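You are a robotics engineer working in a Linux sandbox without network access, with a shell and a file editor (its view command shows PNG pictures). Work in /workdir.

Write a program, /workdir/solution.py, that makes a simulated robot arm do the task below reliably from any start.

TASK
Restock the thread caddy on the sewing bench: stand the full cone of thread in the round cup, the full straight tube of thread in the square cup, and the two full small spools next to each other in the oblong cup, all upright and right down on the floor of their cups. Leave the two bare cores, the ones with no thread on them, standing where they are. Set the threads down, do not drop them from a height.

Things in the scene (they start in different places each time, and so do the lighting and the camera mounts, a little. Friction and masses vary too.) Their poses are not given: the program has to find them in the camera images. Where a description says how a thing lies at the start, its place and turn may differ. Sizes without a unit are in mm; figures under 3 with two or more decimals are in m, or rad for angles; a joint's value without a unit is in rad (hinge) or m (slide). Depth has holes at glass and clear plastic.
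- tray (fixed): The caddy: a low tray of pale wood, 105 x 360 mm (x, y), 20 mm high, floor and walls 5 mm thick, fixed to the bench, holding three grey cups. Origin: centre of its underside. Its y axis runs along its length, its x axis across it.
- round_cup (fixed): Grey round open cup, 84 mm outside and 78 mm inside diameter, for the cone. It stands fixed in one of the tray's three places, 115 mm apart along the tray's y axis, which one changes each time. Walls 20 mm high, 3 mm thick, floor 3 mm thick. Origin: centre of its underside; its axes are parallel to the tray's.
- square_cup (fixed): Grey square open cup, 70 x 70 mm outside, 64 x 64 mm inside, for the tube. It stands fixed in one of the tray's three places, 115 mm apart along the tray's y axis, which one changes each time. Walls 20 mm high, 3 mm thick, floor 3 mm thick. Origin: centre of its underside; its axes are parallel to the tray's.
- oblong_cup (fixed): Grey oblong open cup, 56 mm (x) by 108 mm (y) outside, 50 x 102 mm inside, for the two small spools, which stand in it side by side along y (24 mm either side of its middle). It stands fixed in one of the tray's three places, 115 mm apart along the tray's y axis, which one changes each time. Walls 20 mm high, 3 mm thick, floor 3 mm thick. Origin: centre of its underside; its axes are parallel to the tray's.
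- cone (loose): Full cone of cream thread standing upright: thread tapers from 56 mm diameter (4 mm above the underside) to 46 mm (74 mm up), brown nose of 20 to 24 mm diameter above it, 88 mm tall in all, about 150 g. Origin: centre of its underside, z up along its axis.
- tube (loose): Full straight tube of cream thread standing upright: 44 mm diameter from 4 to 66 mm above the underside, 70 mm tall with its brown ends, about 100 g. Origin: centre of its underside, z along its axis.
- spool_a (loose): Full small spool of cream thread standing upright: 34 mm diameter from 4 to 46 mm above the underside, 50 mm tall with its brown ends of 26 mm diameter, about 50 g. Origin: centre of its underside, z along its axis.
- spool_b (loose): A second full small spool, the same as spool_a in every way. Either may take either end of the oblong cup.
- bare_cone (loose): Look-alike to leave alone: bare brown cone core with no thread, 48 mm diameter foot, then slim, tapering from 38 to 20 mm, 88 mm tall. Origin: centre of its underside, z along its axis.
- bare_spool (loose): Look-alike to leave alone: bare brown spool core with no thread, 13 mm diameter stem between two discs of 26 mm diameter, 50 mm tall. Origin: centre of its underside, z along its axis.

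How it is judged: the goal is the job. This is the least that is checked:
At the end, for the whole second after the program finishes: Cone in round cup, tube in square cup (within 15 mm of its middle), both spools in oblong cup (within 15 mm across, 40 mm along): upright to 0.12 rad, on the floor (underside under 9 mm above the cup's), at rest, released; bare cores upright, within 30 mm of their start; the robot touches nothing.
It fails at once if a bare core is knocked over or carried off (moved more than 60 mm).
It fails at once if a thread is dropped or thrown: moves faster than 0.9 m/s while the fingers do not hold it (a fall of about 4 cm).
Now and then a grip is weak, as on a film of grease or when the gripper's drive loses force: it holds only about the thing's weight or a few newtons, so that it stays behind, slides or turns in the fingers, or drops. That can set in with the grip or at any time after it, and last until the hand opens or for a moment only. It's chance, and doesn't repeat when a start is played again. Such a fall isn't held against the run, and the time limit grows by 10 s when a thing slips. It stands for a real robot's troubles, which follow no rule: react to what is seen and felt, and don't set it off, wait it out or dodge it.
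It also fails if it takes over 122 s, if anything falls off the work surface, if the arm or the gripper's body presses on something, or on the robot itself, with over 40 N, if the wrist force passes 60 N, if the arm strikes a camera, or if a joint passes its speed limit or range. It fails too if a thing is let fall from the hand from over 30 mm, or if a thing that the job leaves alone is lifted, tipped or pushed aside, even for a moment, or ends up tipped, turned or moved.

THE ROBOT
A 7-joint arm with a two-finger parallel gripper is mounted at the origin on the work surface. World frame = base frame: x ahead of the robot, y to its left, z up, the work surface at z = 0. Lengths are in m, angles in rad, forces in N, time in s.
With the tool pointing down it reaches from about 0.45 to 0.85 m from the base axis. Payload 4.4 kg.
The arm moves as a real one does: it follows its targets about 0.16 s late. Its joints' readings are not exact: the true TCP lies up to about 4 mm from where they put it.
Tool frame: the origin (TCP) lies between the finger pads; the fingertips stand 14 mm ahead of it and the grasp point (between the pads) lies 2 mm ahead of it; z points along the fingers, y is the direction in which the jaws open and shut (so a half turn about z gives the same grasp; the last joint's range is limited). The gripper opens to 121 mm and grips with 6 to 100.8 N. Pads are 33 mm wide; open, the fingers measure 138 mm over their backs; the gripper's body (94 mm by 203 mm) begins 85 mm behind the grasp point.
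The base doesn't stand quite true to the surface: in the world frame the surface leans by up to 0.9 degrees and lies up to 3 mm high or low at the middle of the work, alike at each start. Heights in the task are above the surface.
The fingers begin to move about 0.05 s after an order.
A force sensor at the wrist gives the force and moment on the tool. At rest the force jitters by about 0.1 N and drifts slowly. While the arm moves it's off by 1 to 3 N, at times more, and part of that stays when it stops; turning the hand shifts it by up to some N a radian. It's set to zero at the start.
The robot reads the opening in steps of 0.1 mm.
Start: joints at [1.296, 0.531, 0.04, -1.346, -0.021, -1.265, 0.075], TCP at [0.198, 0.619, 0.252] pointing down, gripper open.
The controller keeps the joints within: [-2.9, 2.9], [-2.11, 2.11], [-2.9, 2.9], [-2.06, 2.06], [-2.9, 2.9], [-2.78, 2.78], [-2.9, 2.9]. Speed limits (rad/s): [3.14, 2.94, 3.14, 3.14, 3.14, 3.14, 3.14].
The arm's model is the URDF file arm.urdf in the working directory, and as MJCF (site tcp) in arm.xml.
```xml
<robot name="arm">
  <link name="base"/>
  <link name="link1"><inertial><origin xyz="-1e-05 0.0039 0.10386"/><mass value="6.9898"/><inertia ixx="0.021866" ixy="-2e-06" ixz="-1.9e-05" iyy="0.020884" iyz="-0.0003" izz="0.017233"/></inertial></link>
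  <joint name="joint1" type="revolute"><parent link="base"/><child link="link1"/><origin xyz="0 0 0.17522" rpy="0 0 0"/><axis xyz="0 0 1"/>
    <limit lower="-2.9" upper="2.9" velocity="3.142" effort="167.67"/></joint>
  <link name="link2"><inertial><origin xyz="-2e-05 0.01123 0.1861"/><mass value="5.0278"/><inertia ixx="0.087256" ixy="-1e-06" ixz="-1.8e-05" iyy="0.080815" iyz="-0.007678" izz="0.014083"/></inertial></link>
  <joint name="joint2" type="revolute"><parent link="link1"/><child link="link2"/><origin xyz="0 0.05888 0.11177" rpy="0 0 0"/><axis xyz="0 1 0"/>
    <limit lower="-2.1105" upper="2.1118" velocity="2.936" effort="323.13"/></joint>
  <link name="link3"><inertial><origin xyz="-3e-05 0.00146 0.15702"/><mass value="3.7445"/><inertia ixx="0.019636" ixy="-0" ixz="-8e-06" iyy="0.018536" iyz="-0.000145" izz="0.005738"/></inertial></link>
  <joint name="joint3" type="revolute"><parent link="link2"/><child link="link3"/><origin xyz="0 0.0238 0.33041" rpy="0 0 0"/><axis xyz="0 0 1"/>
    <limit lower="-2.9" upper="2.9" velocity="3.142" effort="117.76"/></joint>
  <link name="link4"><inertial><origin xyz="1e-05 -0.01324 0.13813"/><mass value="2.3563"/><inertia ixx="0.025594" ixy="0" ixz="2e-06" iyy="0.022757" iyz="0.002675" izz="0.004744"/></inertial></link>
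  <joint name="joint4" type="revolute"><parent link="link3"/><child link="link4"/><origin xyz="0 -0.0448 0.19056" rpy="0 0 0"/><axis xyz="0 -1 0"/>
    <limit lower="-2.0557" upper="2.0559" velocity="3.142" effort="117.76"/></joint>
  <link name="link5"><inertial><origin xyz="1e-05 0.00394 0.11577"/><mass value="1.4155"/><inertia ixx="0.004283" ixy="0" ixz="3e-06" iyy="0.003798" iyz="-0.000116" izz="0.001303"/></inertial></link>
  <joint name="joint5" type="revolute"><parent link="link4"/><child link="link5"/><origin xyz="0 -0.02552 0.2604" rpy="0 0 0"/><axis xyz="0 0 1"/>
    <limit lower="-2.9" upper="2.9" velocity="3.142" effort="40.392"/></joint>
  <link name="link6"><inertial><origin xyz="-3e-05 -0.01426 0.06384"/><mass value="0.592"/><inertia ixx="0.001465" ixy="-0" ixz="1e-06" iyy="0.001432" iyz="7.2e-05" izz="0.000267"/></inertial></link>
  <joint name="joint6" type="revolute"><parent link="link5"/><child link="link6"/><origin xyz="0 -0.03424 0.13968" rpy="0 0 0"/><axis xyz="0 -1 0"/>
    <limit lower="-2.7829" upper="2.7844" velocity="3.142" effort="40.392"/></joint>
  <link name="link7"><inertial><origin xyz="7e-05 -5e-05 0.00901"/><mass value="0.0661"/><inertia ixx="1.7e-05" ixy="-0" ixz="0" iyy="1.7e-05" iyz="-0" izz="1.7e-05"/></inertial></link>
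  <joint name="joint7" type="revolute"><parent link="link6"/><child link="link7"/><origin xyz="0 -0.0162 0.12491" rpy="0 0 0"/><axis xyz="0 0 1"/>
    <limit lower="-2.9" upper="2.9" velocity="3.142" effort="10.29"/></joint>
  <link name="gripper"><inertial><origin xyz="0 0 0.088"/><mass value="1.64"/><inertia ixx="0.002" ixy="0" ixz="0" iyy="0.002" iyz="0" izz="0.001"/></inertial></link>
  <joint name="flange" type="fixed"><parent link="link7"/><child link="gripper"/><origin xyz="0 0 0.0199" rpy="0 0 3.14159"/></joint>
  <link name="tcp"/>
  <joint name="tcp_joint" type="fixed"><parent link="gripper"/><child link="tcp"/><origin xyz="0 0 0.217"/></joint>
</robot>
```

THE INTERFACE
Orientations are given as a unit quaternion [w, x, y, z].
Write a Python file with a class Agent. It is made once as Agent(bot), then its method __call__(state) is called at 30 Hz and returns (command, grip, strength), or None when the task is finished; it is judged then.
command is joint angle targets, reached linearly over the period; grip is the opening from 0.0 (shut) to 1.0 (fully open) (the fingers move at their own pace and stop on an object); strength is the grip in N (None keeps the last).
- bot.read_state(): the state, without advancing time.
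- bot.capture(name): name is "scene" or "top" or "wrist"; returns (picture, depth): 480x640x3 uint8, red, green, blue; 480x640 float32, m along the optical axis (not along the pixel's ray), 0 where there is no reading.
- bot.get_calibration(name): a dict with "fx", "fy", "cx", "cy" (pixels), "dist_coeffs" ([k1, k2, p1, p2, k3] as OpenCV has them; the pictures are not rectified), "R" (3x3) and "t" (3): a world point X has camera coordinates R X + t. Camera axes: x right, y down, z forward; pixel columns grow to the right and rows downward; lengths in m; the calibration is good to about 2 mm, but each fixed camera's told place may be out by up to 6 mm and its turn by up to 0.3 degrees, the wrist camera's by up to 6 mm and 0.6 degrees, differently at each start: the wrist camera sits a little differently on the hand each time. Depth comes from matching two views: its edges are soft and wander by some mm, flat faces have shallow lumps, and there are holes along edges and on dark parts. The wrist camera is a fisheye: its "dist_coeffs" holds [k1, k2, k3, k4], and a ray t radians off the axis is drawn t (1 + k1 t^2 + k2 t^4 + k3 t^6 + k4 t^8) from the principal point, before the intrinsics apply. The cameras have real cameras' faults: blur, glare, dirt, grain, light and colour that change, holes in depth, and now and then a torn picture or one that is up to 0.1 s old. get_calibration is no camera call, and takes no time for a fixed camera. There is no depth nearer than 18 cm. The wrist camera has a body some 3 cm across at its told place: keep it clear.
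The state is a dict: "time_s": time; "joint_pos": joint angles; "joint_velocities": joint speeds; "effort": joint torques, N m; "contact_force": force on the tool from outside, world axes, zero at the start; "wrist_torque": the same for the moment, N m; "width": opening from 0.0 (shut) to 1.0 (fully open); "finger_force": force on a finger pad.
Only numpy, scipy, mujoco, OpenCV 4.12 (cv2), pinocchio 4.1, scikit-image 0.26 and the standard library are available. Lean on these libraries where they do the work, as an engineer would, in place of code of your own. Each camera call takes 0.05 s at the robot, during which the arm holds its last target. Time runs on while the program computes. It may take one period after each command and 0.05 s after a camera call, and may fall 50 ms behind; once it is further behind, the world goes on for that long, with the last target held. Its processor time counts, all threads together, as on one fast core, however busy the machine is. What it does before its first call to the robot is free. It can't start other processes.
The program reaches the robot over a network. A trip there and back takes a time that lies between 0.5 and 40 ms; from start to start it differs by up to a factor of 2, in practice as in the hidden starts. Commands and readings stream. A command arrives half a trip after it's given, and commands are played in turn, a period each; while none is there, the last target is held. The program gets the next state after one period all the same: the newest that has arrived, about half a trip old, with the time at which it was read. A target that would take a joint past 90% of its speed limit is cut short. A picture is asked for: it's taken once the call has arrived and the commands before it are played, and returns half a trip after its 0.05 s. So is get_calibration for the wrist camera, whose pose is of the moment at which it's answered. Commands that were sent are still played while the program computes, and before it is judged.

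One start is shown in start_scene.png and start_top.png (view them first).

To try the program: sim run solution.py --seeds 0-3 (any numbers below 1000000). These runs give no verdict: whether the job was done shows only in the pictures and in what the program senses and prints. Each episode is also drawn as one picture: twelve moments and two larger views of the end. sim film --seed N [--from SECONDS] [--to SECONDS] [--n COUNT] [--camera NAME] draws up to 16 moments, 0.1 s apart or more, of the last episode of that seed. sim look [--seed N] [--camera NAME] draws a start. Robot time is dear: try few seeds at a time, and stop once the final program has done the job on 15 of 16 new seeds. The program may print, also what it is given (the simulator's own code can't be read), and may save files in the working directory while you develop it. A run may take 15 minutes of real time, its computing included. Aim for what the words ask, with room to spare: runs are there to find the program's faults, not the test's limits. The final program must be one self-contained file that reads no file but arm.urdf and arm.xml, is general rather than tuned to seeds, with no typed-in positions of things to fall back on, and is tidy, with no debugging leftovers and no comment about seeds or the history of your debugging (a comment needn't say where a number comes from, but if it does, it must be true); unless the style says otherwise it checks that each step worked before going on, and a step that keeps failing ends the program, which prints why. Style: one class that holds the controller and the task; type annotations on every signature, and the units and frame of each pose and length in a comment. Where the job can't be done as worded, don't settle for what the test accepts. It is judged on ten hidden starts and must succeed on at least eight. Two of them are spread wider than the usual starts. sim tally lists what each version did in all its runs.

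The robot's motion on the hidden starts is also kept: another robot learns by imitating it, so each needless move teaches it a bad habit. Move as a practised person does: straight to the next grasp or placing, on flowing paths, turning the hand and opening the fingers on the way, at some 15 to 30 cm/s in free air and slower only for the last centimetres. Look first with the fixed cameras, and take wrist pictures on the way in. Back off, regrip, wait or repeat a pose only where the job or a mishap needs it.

View /workdir/start_scene.png

View /workdir/start_top.png

```bash
cd /workdir; ls -la; cat arm.xml; sim --help; sim run --help; nproc; python --version
```

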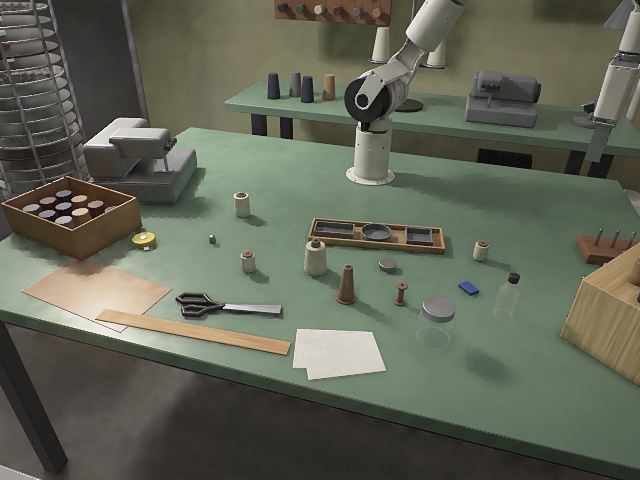

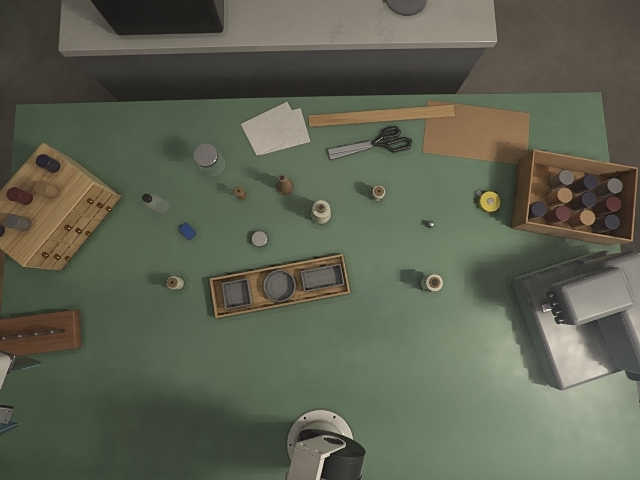

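```text
total 788
drwxr-xr-x  3 agent agent   4096 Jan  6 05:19 .
drwxr-xr-x 23 root  root    4096 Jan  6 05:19 ..
-rw-r--r--  1 agent agent   3484 Jan  1  1970 arm.urdf
-rw-r--r--  1 agent agent   2417 Jan  1  1970 arm.xml
drwxr-xr-x  2 agent agent   4096 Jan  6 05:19 pics
-rw-r--r--  1 agent agent 422519 Jan  1  1970 start_scene.png
-rw-r--r--  1 agent agent 356389 Jan  1  1970 start_top.png
<mujoco model="arm">
  <compiler angle="radian" eulerseq="XYZ"/>
  <worldbody>
    <body name="link1" pos="0 0 0.17522" euler="0 0 0">
      <joint name="joint1" axis="0 0 1" range="-2.9 2.9" armature="4.79"/>
      <inertial pos="-1e-05 0.0039 0.10386" mass="6.9898" fullinertia="0.021866 0.020884 0.017233 -2e-06 -1.9e-05 -0.0003"/>
      <body name="link2" pos="0 0.05888 0.11177" euler="0 0 0">
        <joint name="joint2" axis="0 1 0" range="-2.1105 2.1118" armature="12.2"/>
        <inertial pos="-2e-05 0.01123 0.1861" mass="5.0278" fullinertia="0.087256 0.080815 0.014083 -1e-06 -1.8e-05 -0.007678"/>
        <body name="link3" pos="0 0.0238 0.33041" euler="0 0 0">
          <joint name="joint3" axis="0 0 1" range="-2.9 2.9" armature="2.65"/>
          <inertial pos="-3e-05 0.00146 0.15702" mass="3.7445" fullinertia="0.019636 0.018536 0.005738 -0 -8e-06 -0.000145"/>
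          <body name="link4" pos="0 -0.0448 0.19056" euler="0 0 0">
            <joint name="joint4" axis="0 -1 0" range="-2.0557 2.0559" armature="1.63"/>
            <inertial pos="1e-05 -0.01324 0.13813" mass="2.3563" fullinertia="0.025594 0.022757 0.004744 0 2e-06 0.002675"/>
            <body name="link5" pos="0 -0.02552 0.2604" euler="0 0 0">
              <joint name="joint5" axis="0 0 1" range="-2.9 2.9" armature="0.284"/>
              <inertial pos="1e-05 0.00394 0.11577" mass="1.4155" fullinertia="0.004283 0.003798 0.001303 0 3e-06 -0.000116"/>
              <body name="link6" pos="0 -0.03424 0.13968" euler="0 0 0">
                <joint name="joint6" axis="0 -1 0" range="-2.7829 2.7844" armature="0.27"/>
                <inertial pos="-3e-05 -0.01426 0.06384" mass="0.592" fullinertia="0.001465 0.001432 0.000267 -0 1e-06 7.2e-05"/>
                <body name="link7" pos="0 -0.0162 0.12491" euler="0 0 0">
                  <joint name="joint7" axis="0 0 1" range="-2.9 2.9" armature="0.0303"/>
                  <inertial pos="7e-05 -5e-05 0.00901" mass="0.0661" fullinertia="1.7e-05 1.7e-05 1.7e-05 -0 0 -0"/>
                  <body name="gripper" pos="0 0 0.0199" euler="0 0 3.14159">
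                    <inertial pos="0 0 0.088" mass="1.64" diaginertia="0.002 0.002 0.001"/>
                    <site name="tcp" pos="0 0 0.217"/>
                  </body>
                </body>
              </body>
            </body>
          </body>
        </body>
      </body>
    </body>
  </worldbody>
</mujoco>usage: sim [-h] {run,look,film,tally} ...

positional arguments:
  {run,look,film,tally}

options:
  -h, --help            show this help message and exit
usage: sim run [-h] [--seeds SEEDS] [--film] program

positional arguments:
  program

options:
  -h, --help     show this help message and exit
  --seeds SEEDS
  --film
4
Python 3.13.15
```

```bash
cd /workdir; sim look --help; sim film --help; mkdir -p data; cat > grab.py <<'E'
import numpy as np, pickle, time, os, glob
class Agent:
    def __init__(s,bot):
        s.bot=bot
        d={'state':bot.read_state()}
        for n in ['top','scene','wrist']:
            d[n]=[bot.capture(n) for _ in range(3)]
            d[n+'_cal']=bot.get_calibration(n)
        print(d['state']); 
        for n in ['top','scene','wrist']: print(n,d[n+'_cal'])
        print(bot.read_state()['time_s'])
        pickle.dump(d,open('data/g_%d.pkl'%time.time_ns(),'wb'))
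    def __call__(s,state): return None
E
sim run grab.py --seeds 0-0; ls data pics
```

```text
usage: sim look [-h] [--seed SEED] [--camera CAMERA]

options:
  -h, --help       show this help message and exit
  --seed SEED
  --camera CAMERA
usage: sim film [-h] [--seed SEED] [--from START] [--to STOP] [--n N]
                [--camera CAMERA]

options:
  -h, --help       show this help message and exit
  --seed SEED
  --from START
  --to STOP
  --n N
  --camera CAMERA
seed 0: ran (2.13 s)
  peaks (forces smoothed over 0.04 s; joint_speed as a share of its limit): {'wrist_N': 0.03, 'joint_speed': 0.0}
  printed:
    {'time_s': 0.0, 'joint_pos': array([ 1.29628771,  0.53120514,  0.04038211, -1.34648073, -0.02127231,
           -1.26502477,  0.07541562]), 'joint_velocities': array([-0.00203923, -0.00081093, -0.00164193, -0.0004041 ,  0.00105597,
            0.00368123,  0.00024549]), 'effort': array([ 1.33595189e-01, -4.98481197e+01, -2.14669413e+00,  1.67061816e+01,
           -1.03706802e+00, -3.82146748e-02,  8.85013029e-03]), 'contact_force': array([0., 0., 0.]), 'wrist_torque': array([-0.00336574, -0.00217709, -0.00506261]), 'finger_force': 0.0, 'width': 1.0004128137384412}
    top {'fx': 432.1133333333333, 'fy': 431.56666666666666, 'cx': 324.15333333333336, 'cy': 239.78666666666666, 'dist_coeffs': array([-0.0562 ,  0.06441,  0.0006 ,  0.00081, -0.02084]), 'R': array([[-0.00733113, -0.99996971, -0.00261458],
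           [-0.99171809,  0.00760586, -0.12820835],
           [ 0.12822435,  0.00165302, -0.99174381]]), 't': array([-0.022415  ,  0.5315442 ,  1.11137595])}
    scene {'fx': 461.06, 'fy': 460.9133333333333, 'cx': 322.09999999999997, 'cy': 239.18666666666664, 'dist_coeffs': array([ 7.630e-03, -4.988e-02, -9.000e-05, -4.700e-04,  3.309e-02]), 'R': array([[-0.25064155,  0.96801781,  0.01096952],
           [ 0.54139307,  0.14955444, -0.82736147],
           [-0.80254118, -0.20143234, -0.5615627 ]]), 't': array([ 0.13893491, -0.25140506,  1.63031561])}
    wrist {'fx': 419.3, 'fy': 419.0, 'cx': 319.5, 'cy': 239.5, 'dist_coeffs': array([-0.012,  0.   ,  0.   ,  0.   ]), 'R': array([[ 9.52888705e-01, -3.03318598e-01, -9.71821809e-04],
           [-2.96595307e-01, -9.32428544e-01,  2.06417620e-01],
           [-6.35164575e-02, -1.96404781e-01, -9.78463500e-01]]), 't': array([-0.0102294 ,  0.6099737 ,  0.58777327])}
    0.8083
1 run
data:
g_1799212772355381693.pkl

pics:
```

```bash
cd /workdir; sim run grab.py --seeds 1-9 | grep -E "^seed|runs"; cat > v.py <<'E'
import pickle,glob,cv2,numpy as np
fs=sorted(glob.glob('data/g_*.pkl'))
D=[pickle.load(open(f,'rb')) for f in fs]
cv2.imwrite('a.png',np.vstack([np.hstack([D[3*i+j]['top'][0][0][:,:,::-1] for j in range(3)]) for i in range(3)]))
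d=D[0]
def col(z,a,b): 
    im=cv2.applyColorMap(np.clip((z-a)/(b-a)*255,0,255).astype('u1'),cv2.COLORMAP_TURBO); im[z==0]=0; return im
cv2.imwrite('b.png',np.vstack([np.hstack([d[n][0][0][:,:,::-1],col(d[n][0][1],*r)]) for n,r in [('top',(0.95,1.25)),('scene',(.6,1.8)),('wrist',(.2,.6))]]))
E
python v.py
```

View /workdir/a.png

View /workdir/b.png

```text
seed 1: ran (2.12 s)
seed 2: ran (2.15 s)
seed 3: ran (2.11 s)
seed 4: ran (2.11 s)
seed 5: ran (2.02 s)
seed 6: ran (2.15 s)
seed 7: ran (2.05 s)
seed 8: ran (2.03 s)
seed 9: ran (2.15 s)
```

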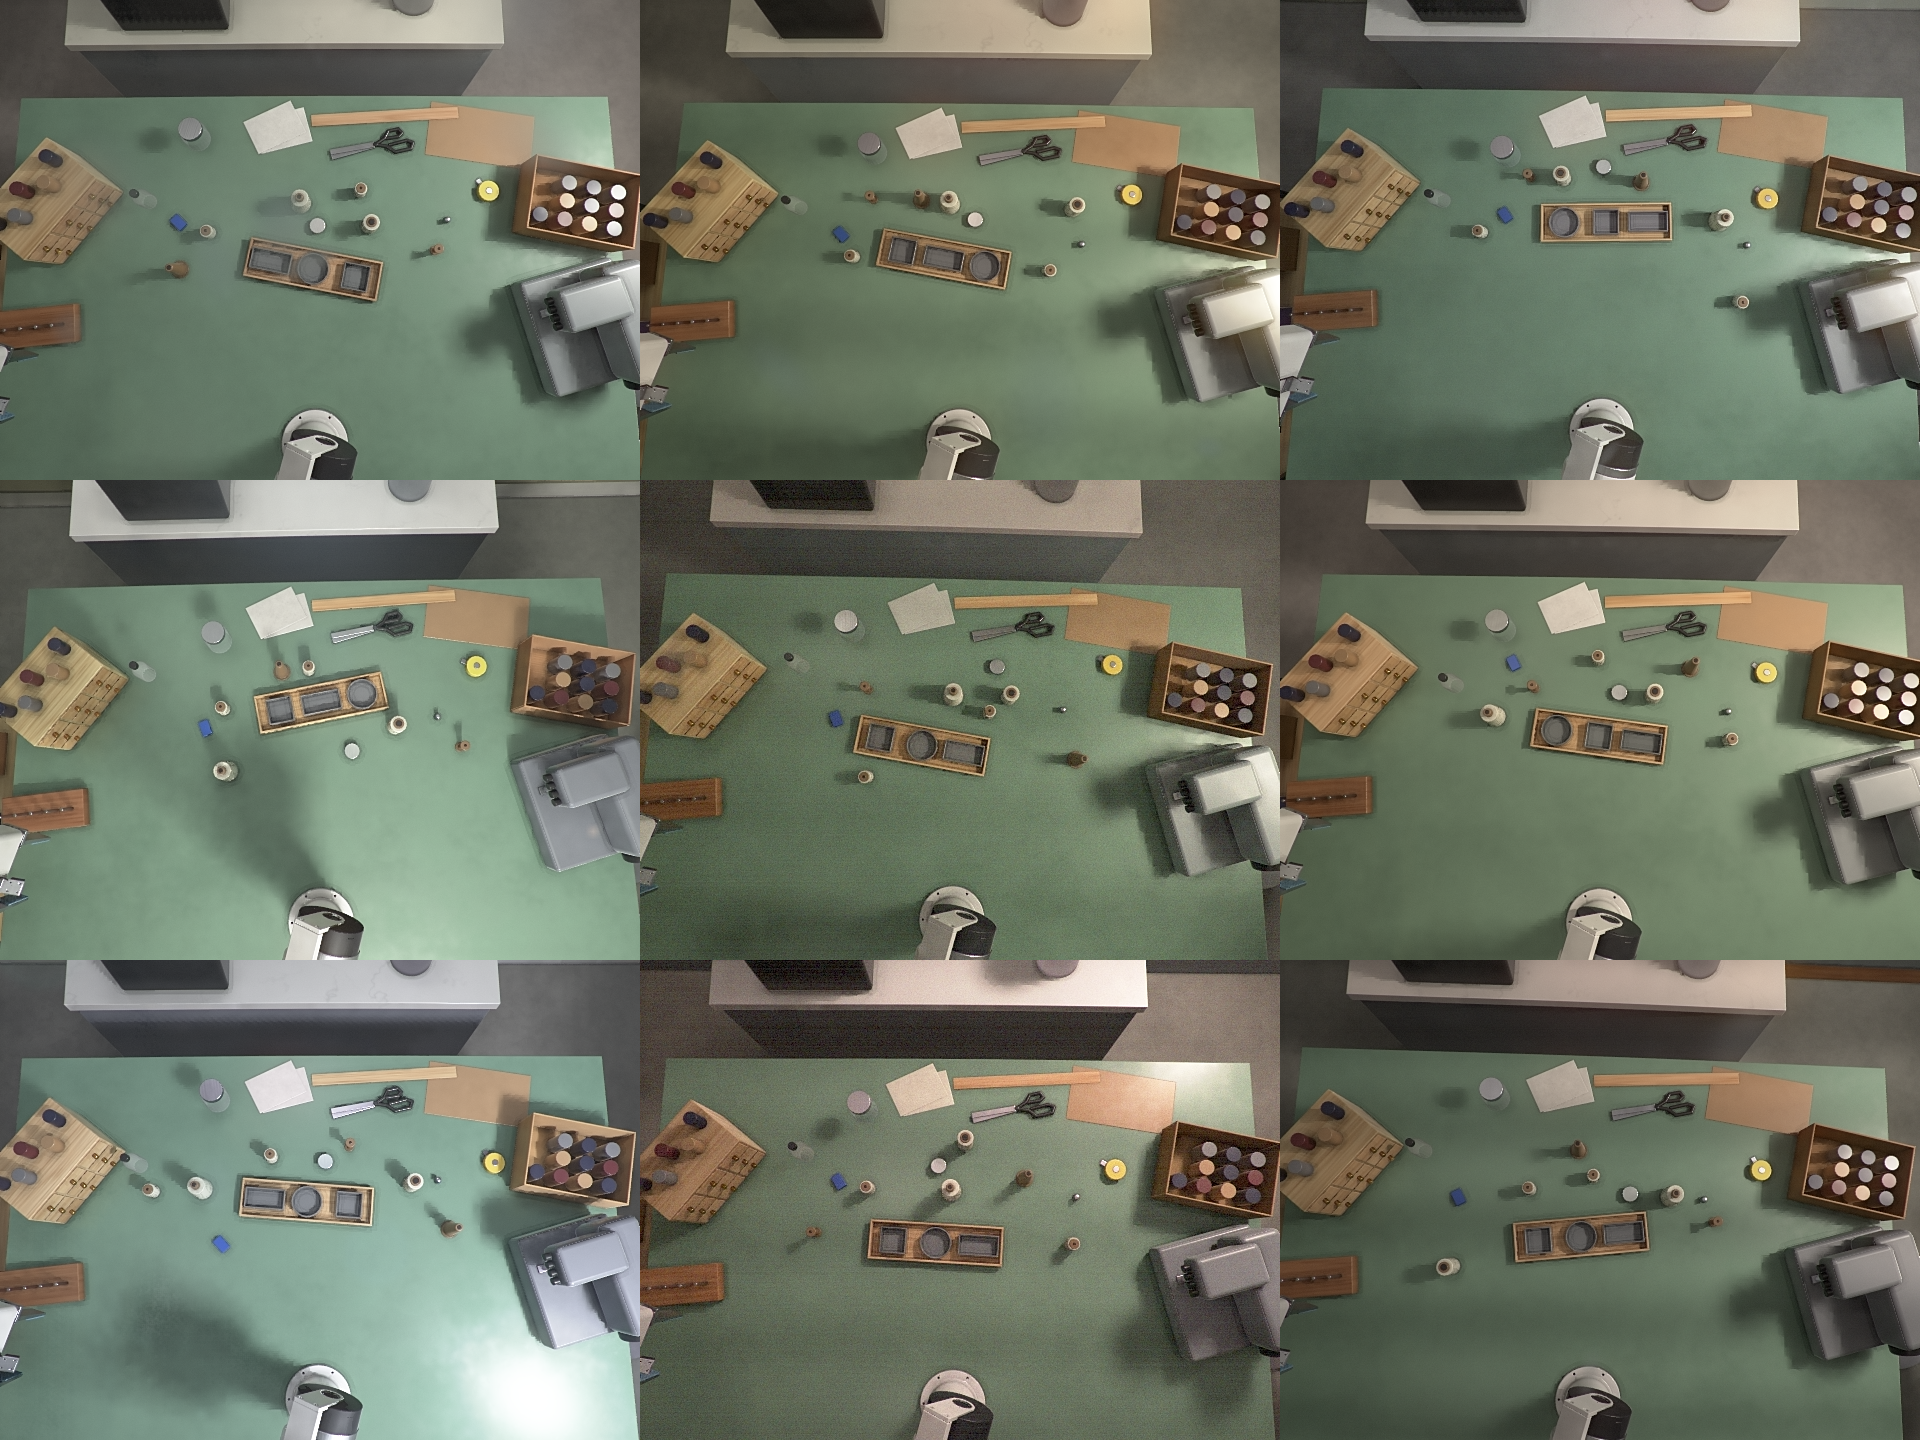

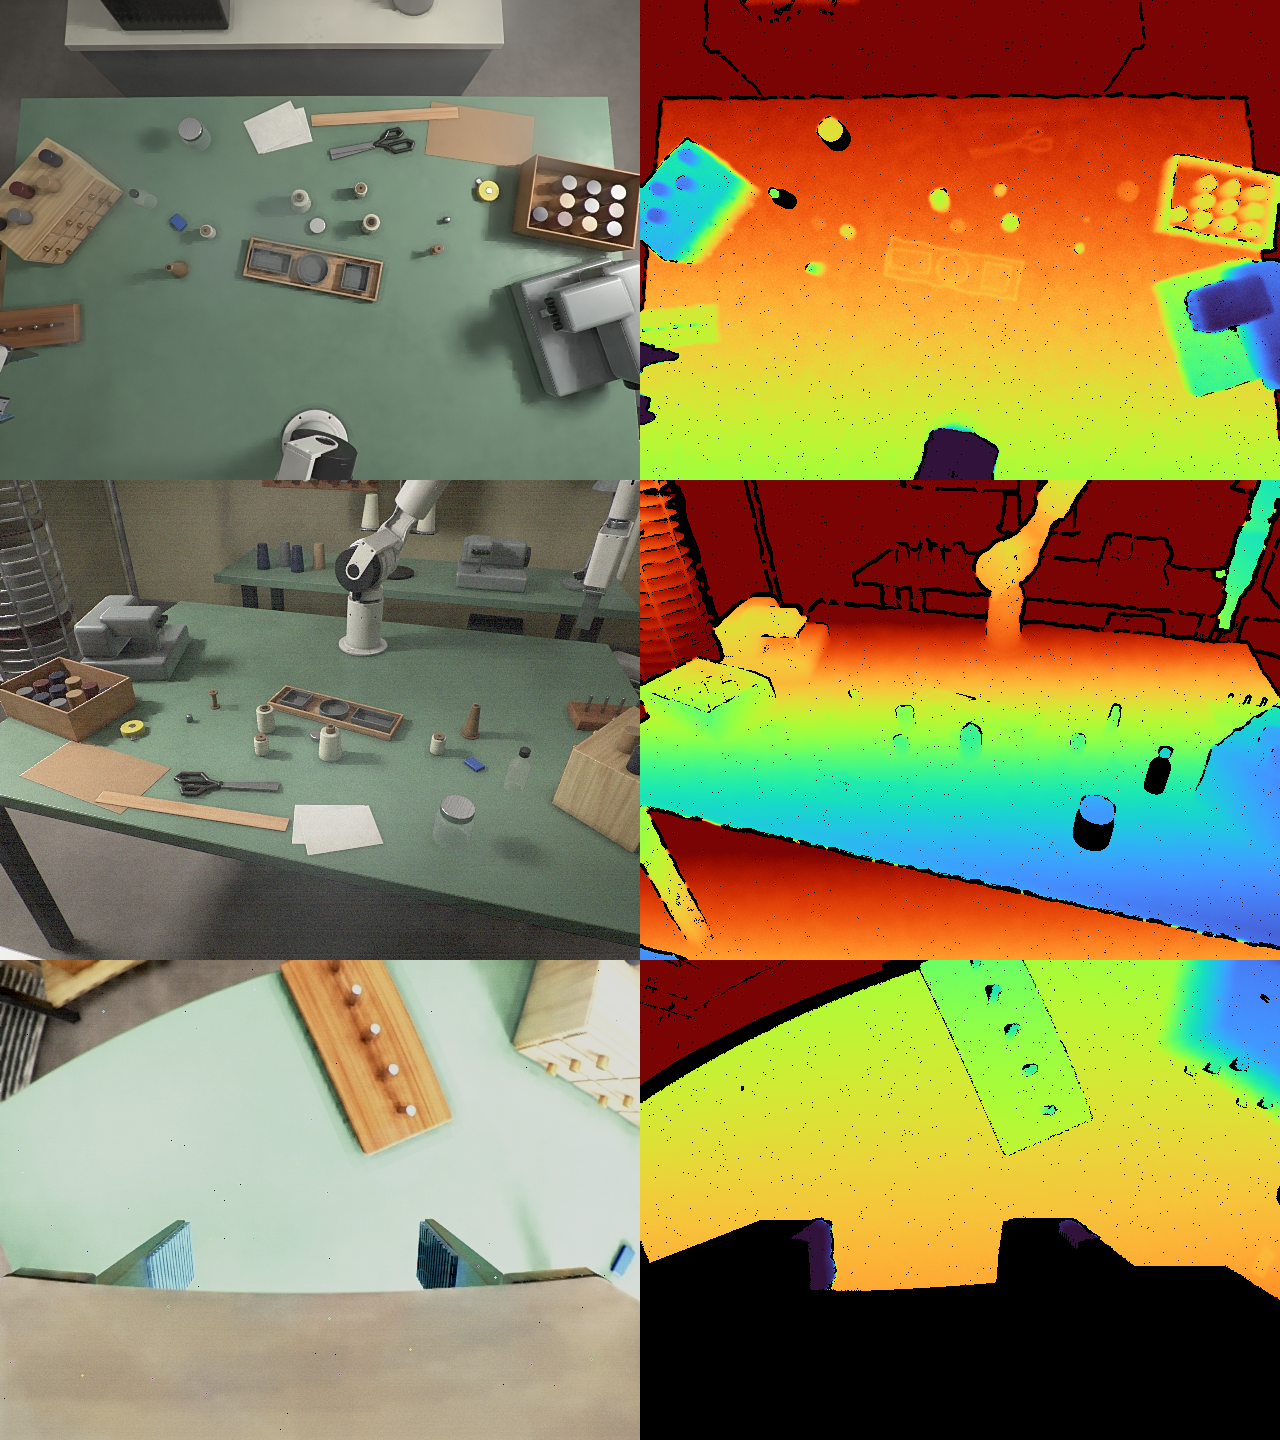

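```bash
cd /workdir; cat > common.py <<'E'
import pickle,glob,cv2,numpy as np,mujoco
np.set_printoptions(precision=4,suppress=True,linewidth=170)
def load(): return [pickle.load(open(f,'rb')) for f in sorted(glob.glob('data/g_*.pkl'))]
def K(c): return np.array([[c['fx'],0,c['cx']],[0,c['fy'],c['cy']],[0,0,1]])
def rays(c):
    u,v=np.meshgrid(np.arange(640.),np.arange(480.)); p=np.stack([u,v],-1).reshape(-1,1,2)
    if len(c['dist_coeffs'])==4: x=cv2.fisheye.undistortPoints(p,K(c),c['dist_coeffs'])
    else: x=cv2.undistortPoints(p,K(c),c['dist_coeffs'])
    return np.concatenate([x.reshape(480,640,2),np.ones((480,640,1))],-1)
def cloud(z,c): return (rays(c)*z[...,None]-c['t'])@c['R']
def col(z,a,b): 
    im=cv2.applyColorMap(np.clip((z-a)/(b-a)*255,0,255).astype('u1'),cv2.COLORMAP_TURBO); im[~np.isfinite(z)]=0; return im
m=mujoco.MjModel.from_xml_path('arm.xml'); dd=mujoco.MjData(m)
def fk(q):
    dd.qpos[:]=q; mujoco.mj_kinematics(m,dd); return dd.site_xpos[0].copy(),dd.site_xmat[0].reshape(3,3).copy()
def plane(P,z):
    k=(z>0)&(P[...,0]>.3)&(P[...,0]<.85)&(abs(P[...,1])<.4)&(abs(P[...,2])<.03); Q=P[k]
    A=np.c_[Q[:,0]-.6,Q[:,1],np.ones(len(Q))]; w=np.ones(len(Q),bool)
    for t in (.01,.005,.003,.003):
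        c=np.linalg.lstsq(A[w],Q[w,2],rcond=None)[0]; r=Q[:,2]-A@c; w=abs(r)<t
    return c,r[w].std()
E
cat > v.py <<'E'
from common import *
D=load(); ims=[]
for i,d in enumerate(D):
    p,R=fk(d['state']['joint_pos']); c=d['wrist_cal']
    print(i,'cam in tool',R.T@(-c['R'].T@c['t']-p),(R.T@c['R'].T).ravel())
    for n in ['top','scene']:
        z=d[n][0][1]; P=cloud(z,d[n+'_cal']); pl,s=plane(P,z); print('   ',n,pl,s, -d[n+'_cal']['R'].T@d[n+'_cal']['t'])
        if n=='top' and i in(0,1,4):
            h=P[...,2]-(pl[0]*(P[...,0]-.6)+pl[1]*P[...,1]+pl[2]); h[z==0]=np.nan
            ims.append(np.hstack([cv2.resize(x[150:320,160:480],None,fx=3,fy=3,interpolation=cv2.INTER_NEAREST) for x in(d[n][0][0][...,::-1],col(h,-.005,.09))]))
print(R)
cv2.imwrite('a.png',np.vstack(ims))
E
python v.py
```

View /workdir/a.png

```text
0 cam in tool [ 0.0684  0.0103 -0.197 ] [ 0.0005 -0.9786 -0.2057  1.      0.0007 -0.0007  0.0009 -0.2057  0.9786]
    top [0.0033 0.0058 0.0015] 0.0015831358409655243 [ 0.3845 -0.0283  1.1703]
    scene [0.     0.0067 0.0076] 0.0014809187549048902 [1.4793 0.2315 0.706 ]
1 cam in tool [ 0.0683  0.0103 -0.197 ] [ 0.0005 -0.9786 -0.2057  1.      0.0006 -0.0007  0.0009 -0.2057  0.9786]
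    top [ 0.0029  0.0072 -0.0059] 0.0016019740328560386 [ 0.3685 -0.0305  1.193 ]
    scene [0.0006 0.0033 0.0089] 0.0014841879144603962 [1.4946 0.2473 0.6932]
2 cam in tool [ 0.0684  0.0103 -0.197 ] [ 0.0005 -0.9786 -0.2057  1.      0.0007 -0.0007  0.0008 -0.2057  0.9786]
    top [0.0046 0.0005 0.0038] 0.0015989189108257423 [ 0.3913 -0.0177  1.1976]
    scene [ 0.0061  0.0023 -0.0031] 0.001505327280208685 [1.4979 0.2223 0.6931]
3 cam in tool [ 0.0684  0.0103 -0.197 ] [ 0.0005 -0.9786 -0.2057  1.      0.0007 -0.0007  0.0009 -0.2057  0.9786]
    top [0.0031 0.0085 0.0029] 0.0015934991680830641 [ 0.366  -0.0181  1.192 ]
    scene [ 0.0037  0.0056 -0.0036] 0.0014839272419908522 [1.4827 0.208  0.6691]
4 cam in tool [ 0.0684  0.0103 -0.197 ] [ 0.0005 -0.9786 -0.2058  1.      0.0006 -0.0007  0.0009 -0.2058  0.9786]
    top [0.0064 0.0056 0.0101] 0.0015913924653124573 [ 0.3772 -0.0017  1.199 ]
    scene [ 0.0032  0.0094 -0.0028] 0.0014854179163005011 [1.4981 0.2391 0.6909]
5 cam in tool [ 0.0684  0.0103 -0.197 ] [ 0.0005 -0.9786 -0.2057  1.      0.0007 -0.0007  0.0009 -0.2057  0.9786]
    top [0.0083 0.0039 0.0027] 0.0015849919065678893 [ 0.3652 -0.0269  1.1747]
    scene [0.0021 0.0052 0.0016] 0.001453059924031586 [1.4718 0.2162 0.668 ]
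6 cam in tool [ 0.0684  0.0103 -0.197 ] [ 0.0005 -0.9786 -0.2057  1.      0.0006 -0.0007  0.0009 -0.2057  0.9786]
    top [ 0.0027  0.0047 -0.0018] 0.0015866247853697712 [ 0.3778 -0.0068  1.1818]
    scene [ 0.0014 -0.0002  0.0034] 0.0014725935433268407 [1.4858 0.2186 0.6933]
7 cam in tool [ 0.0684  0.0103 -0.197 ] [ 0.0005 -0.9786 -0.2058  1.      0.0007 -0.0007  0.0009 -0.2058  0.9786]
    top [ 0.0044  0.0025 -0.0003] 0.0016035825177687214 [ 0.4047 -0.0328  1.1842]
    scene [0.0058 0.006  0.0017] 0.0014695070126705086 [1.4813 0.224  0.699 ]
8 cam in tool [ 0.0684  0.0103 -0.197 ] [ 0.0005 -0.9786 -0.2058  1.      0.0007 -0.0007  0.0009 -0.2058  0.9786]
    top [0.003  0.003  0.0014] 0.0015917348276866614 [ 0.3973 -0.0097  1.1885]
    scene [ 0.0061  0.001  -0.003 ] 0.001505198134767741 [1.5115 0.2302 0.6674]
9 cam in tool [ 0.0683  0.0103 -0.197 ] [ 0.0005 -0.9786 -0.2058  1.      0.0006 -0.0007  0.0009 -0.2058  0.9786]
    top [0.0056 0.004  0.0026] 0.0015959345407822404 [ 0.3772 -0.0185  1.1961]
    scene [ 0.0041  0.0084 -0.0026] 0.0015057558879780833 [1.487  0.2387 0.6788]
[[ 0.3038  0.9527 -0.0003]
 [ 0.9527 -0.3038 -0.0006]
 [-0.0007 -0.0001 -1.    ]]
/workdir/common.py:12: RuntimeWarning: invalid value encountered in cast
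  im=cv2.applyColorMap(np.clip((z-a)/(b-a)*255,0,255).astype('u1'),cv2.COLORMAP_TURBO); im[~np.isfinite(z)]=0; return im
```

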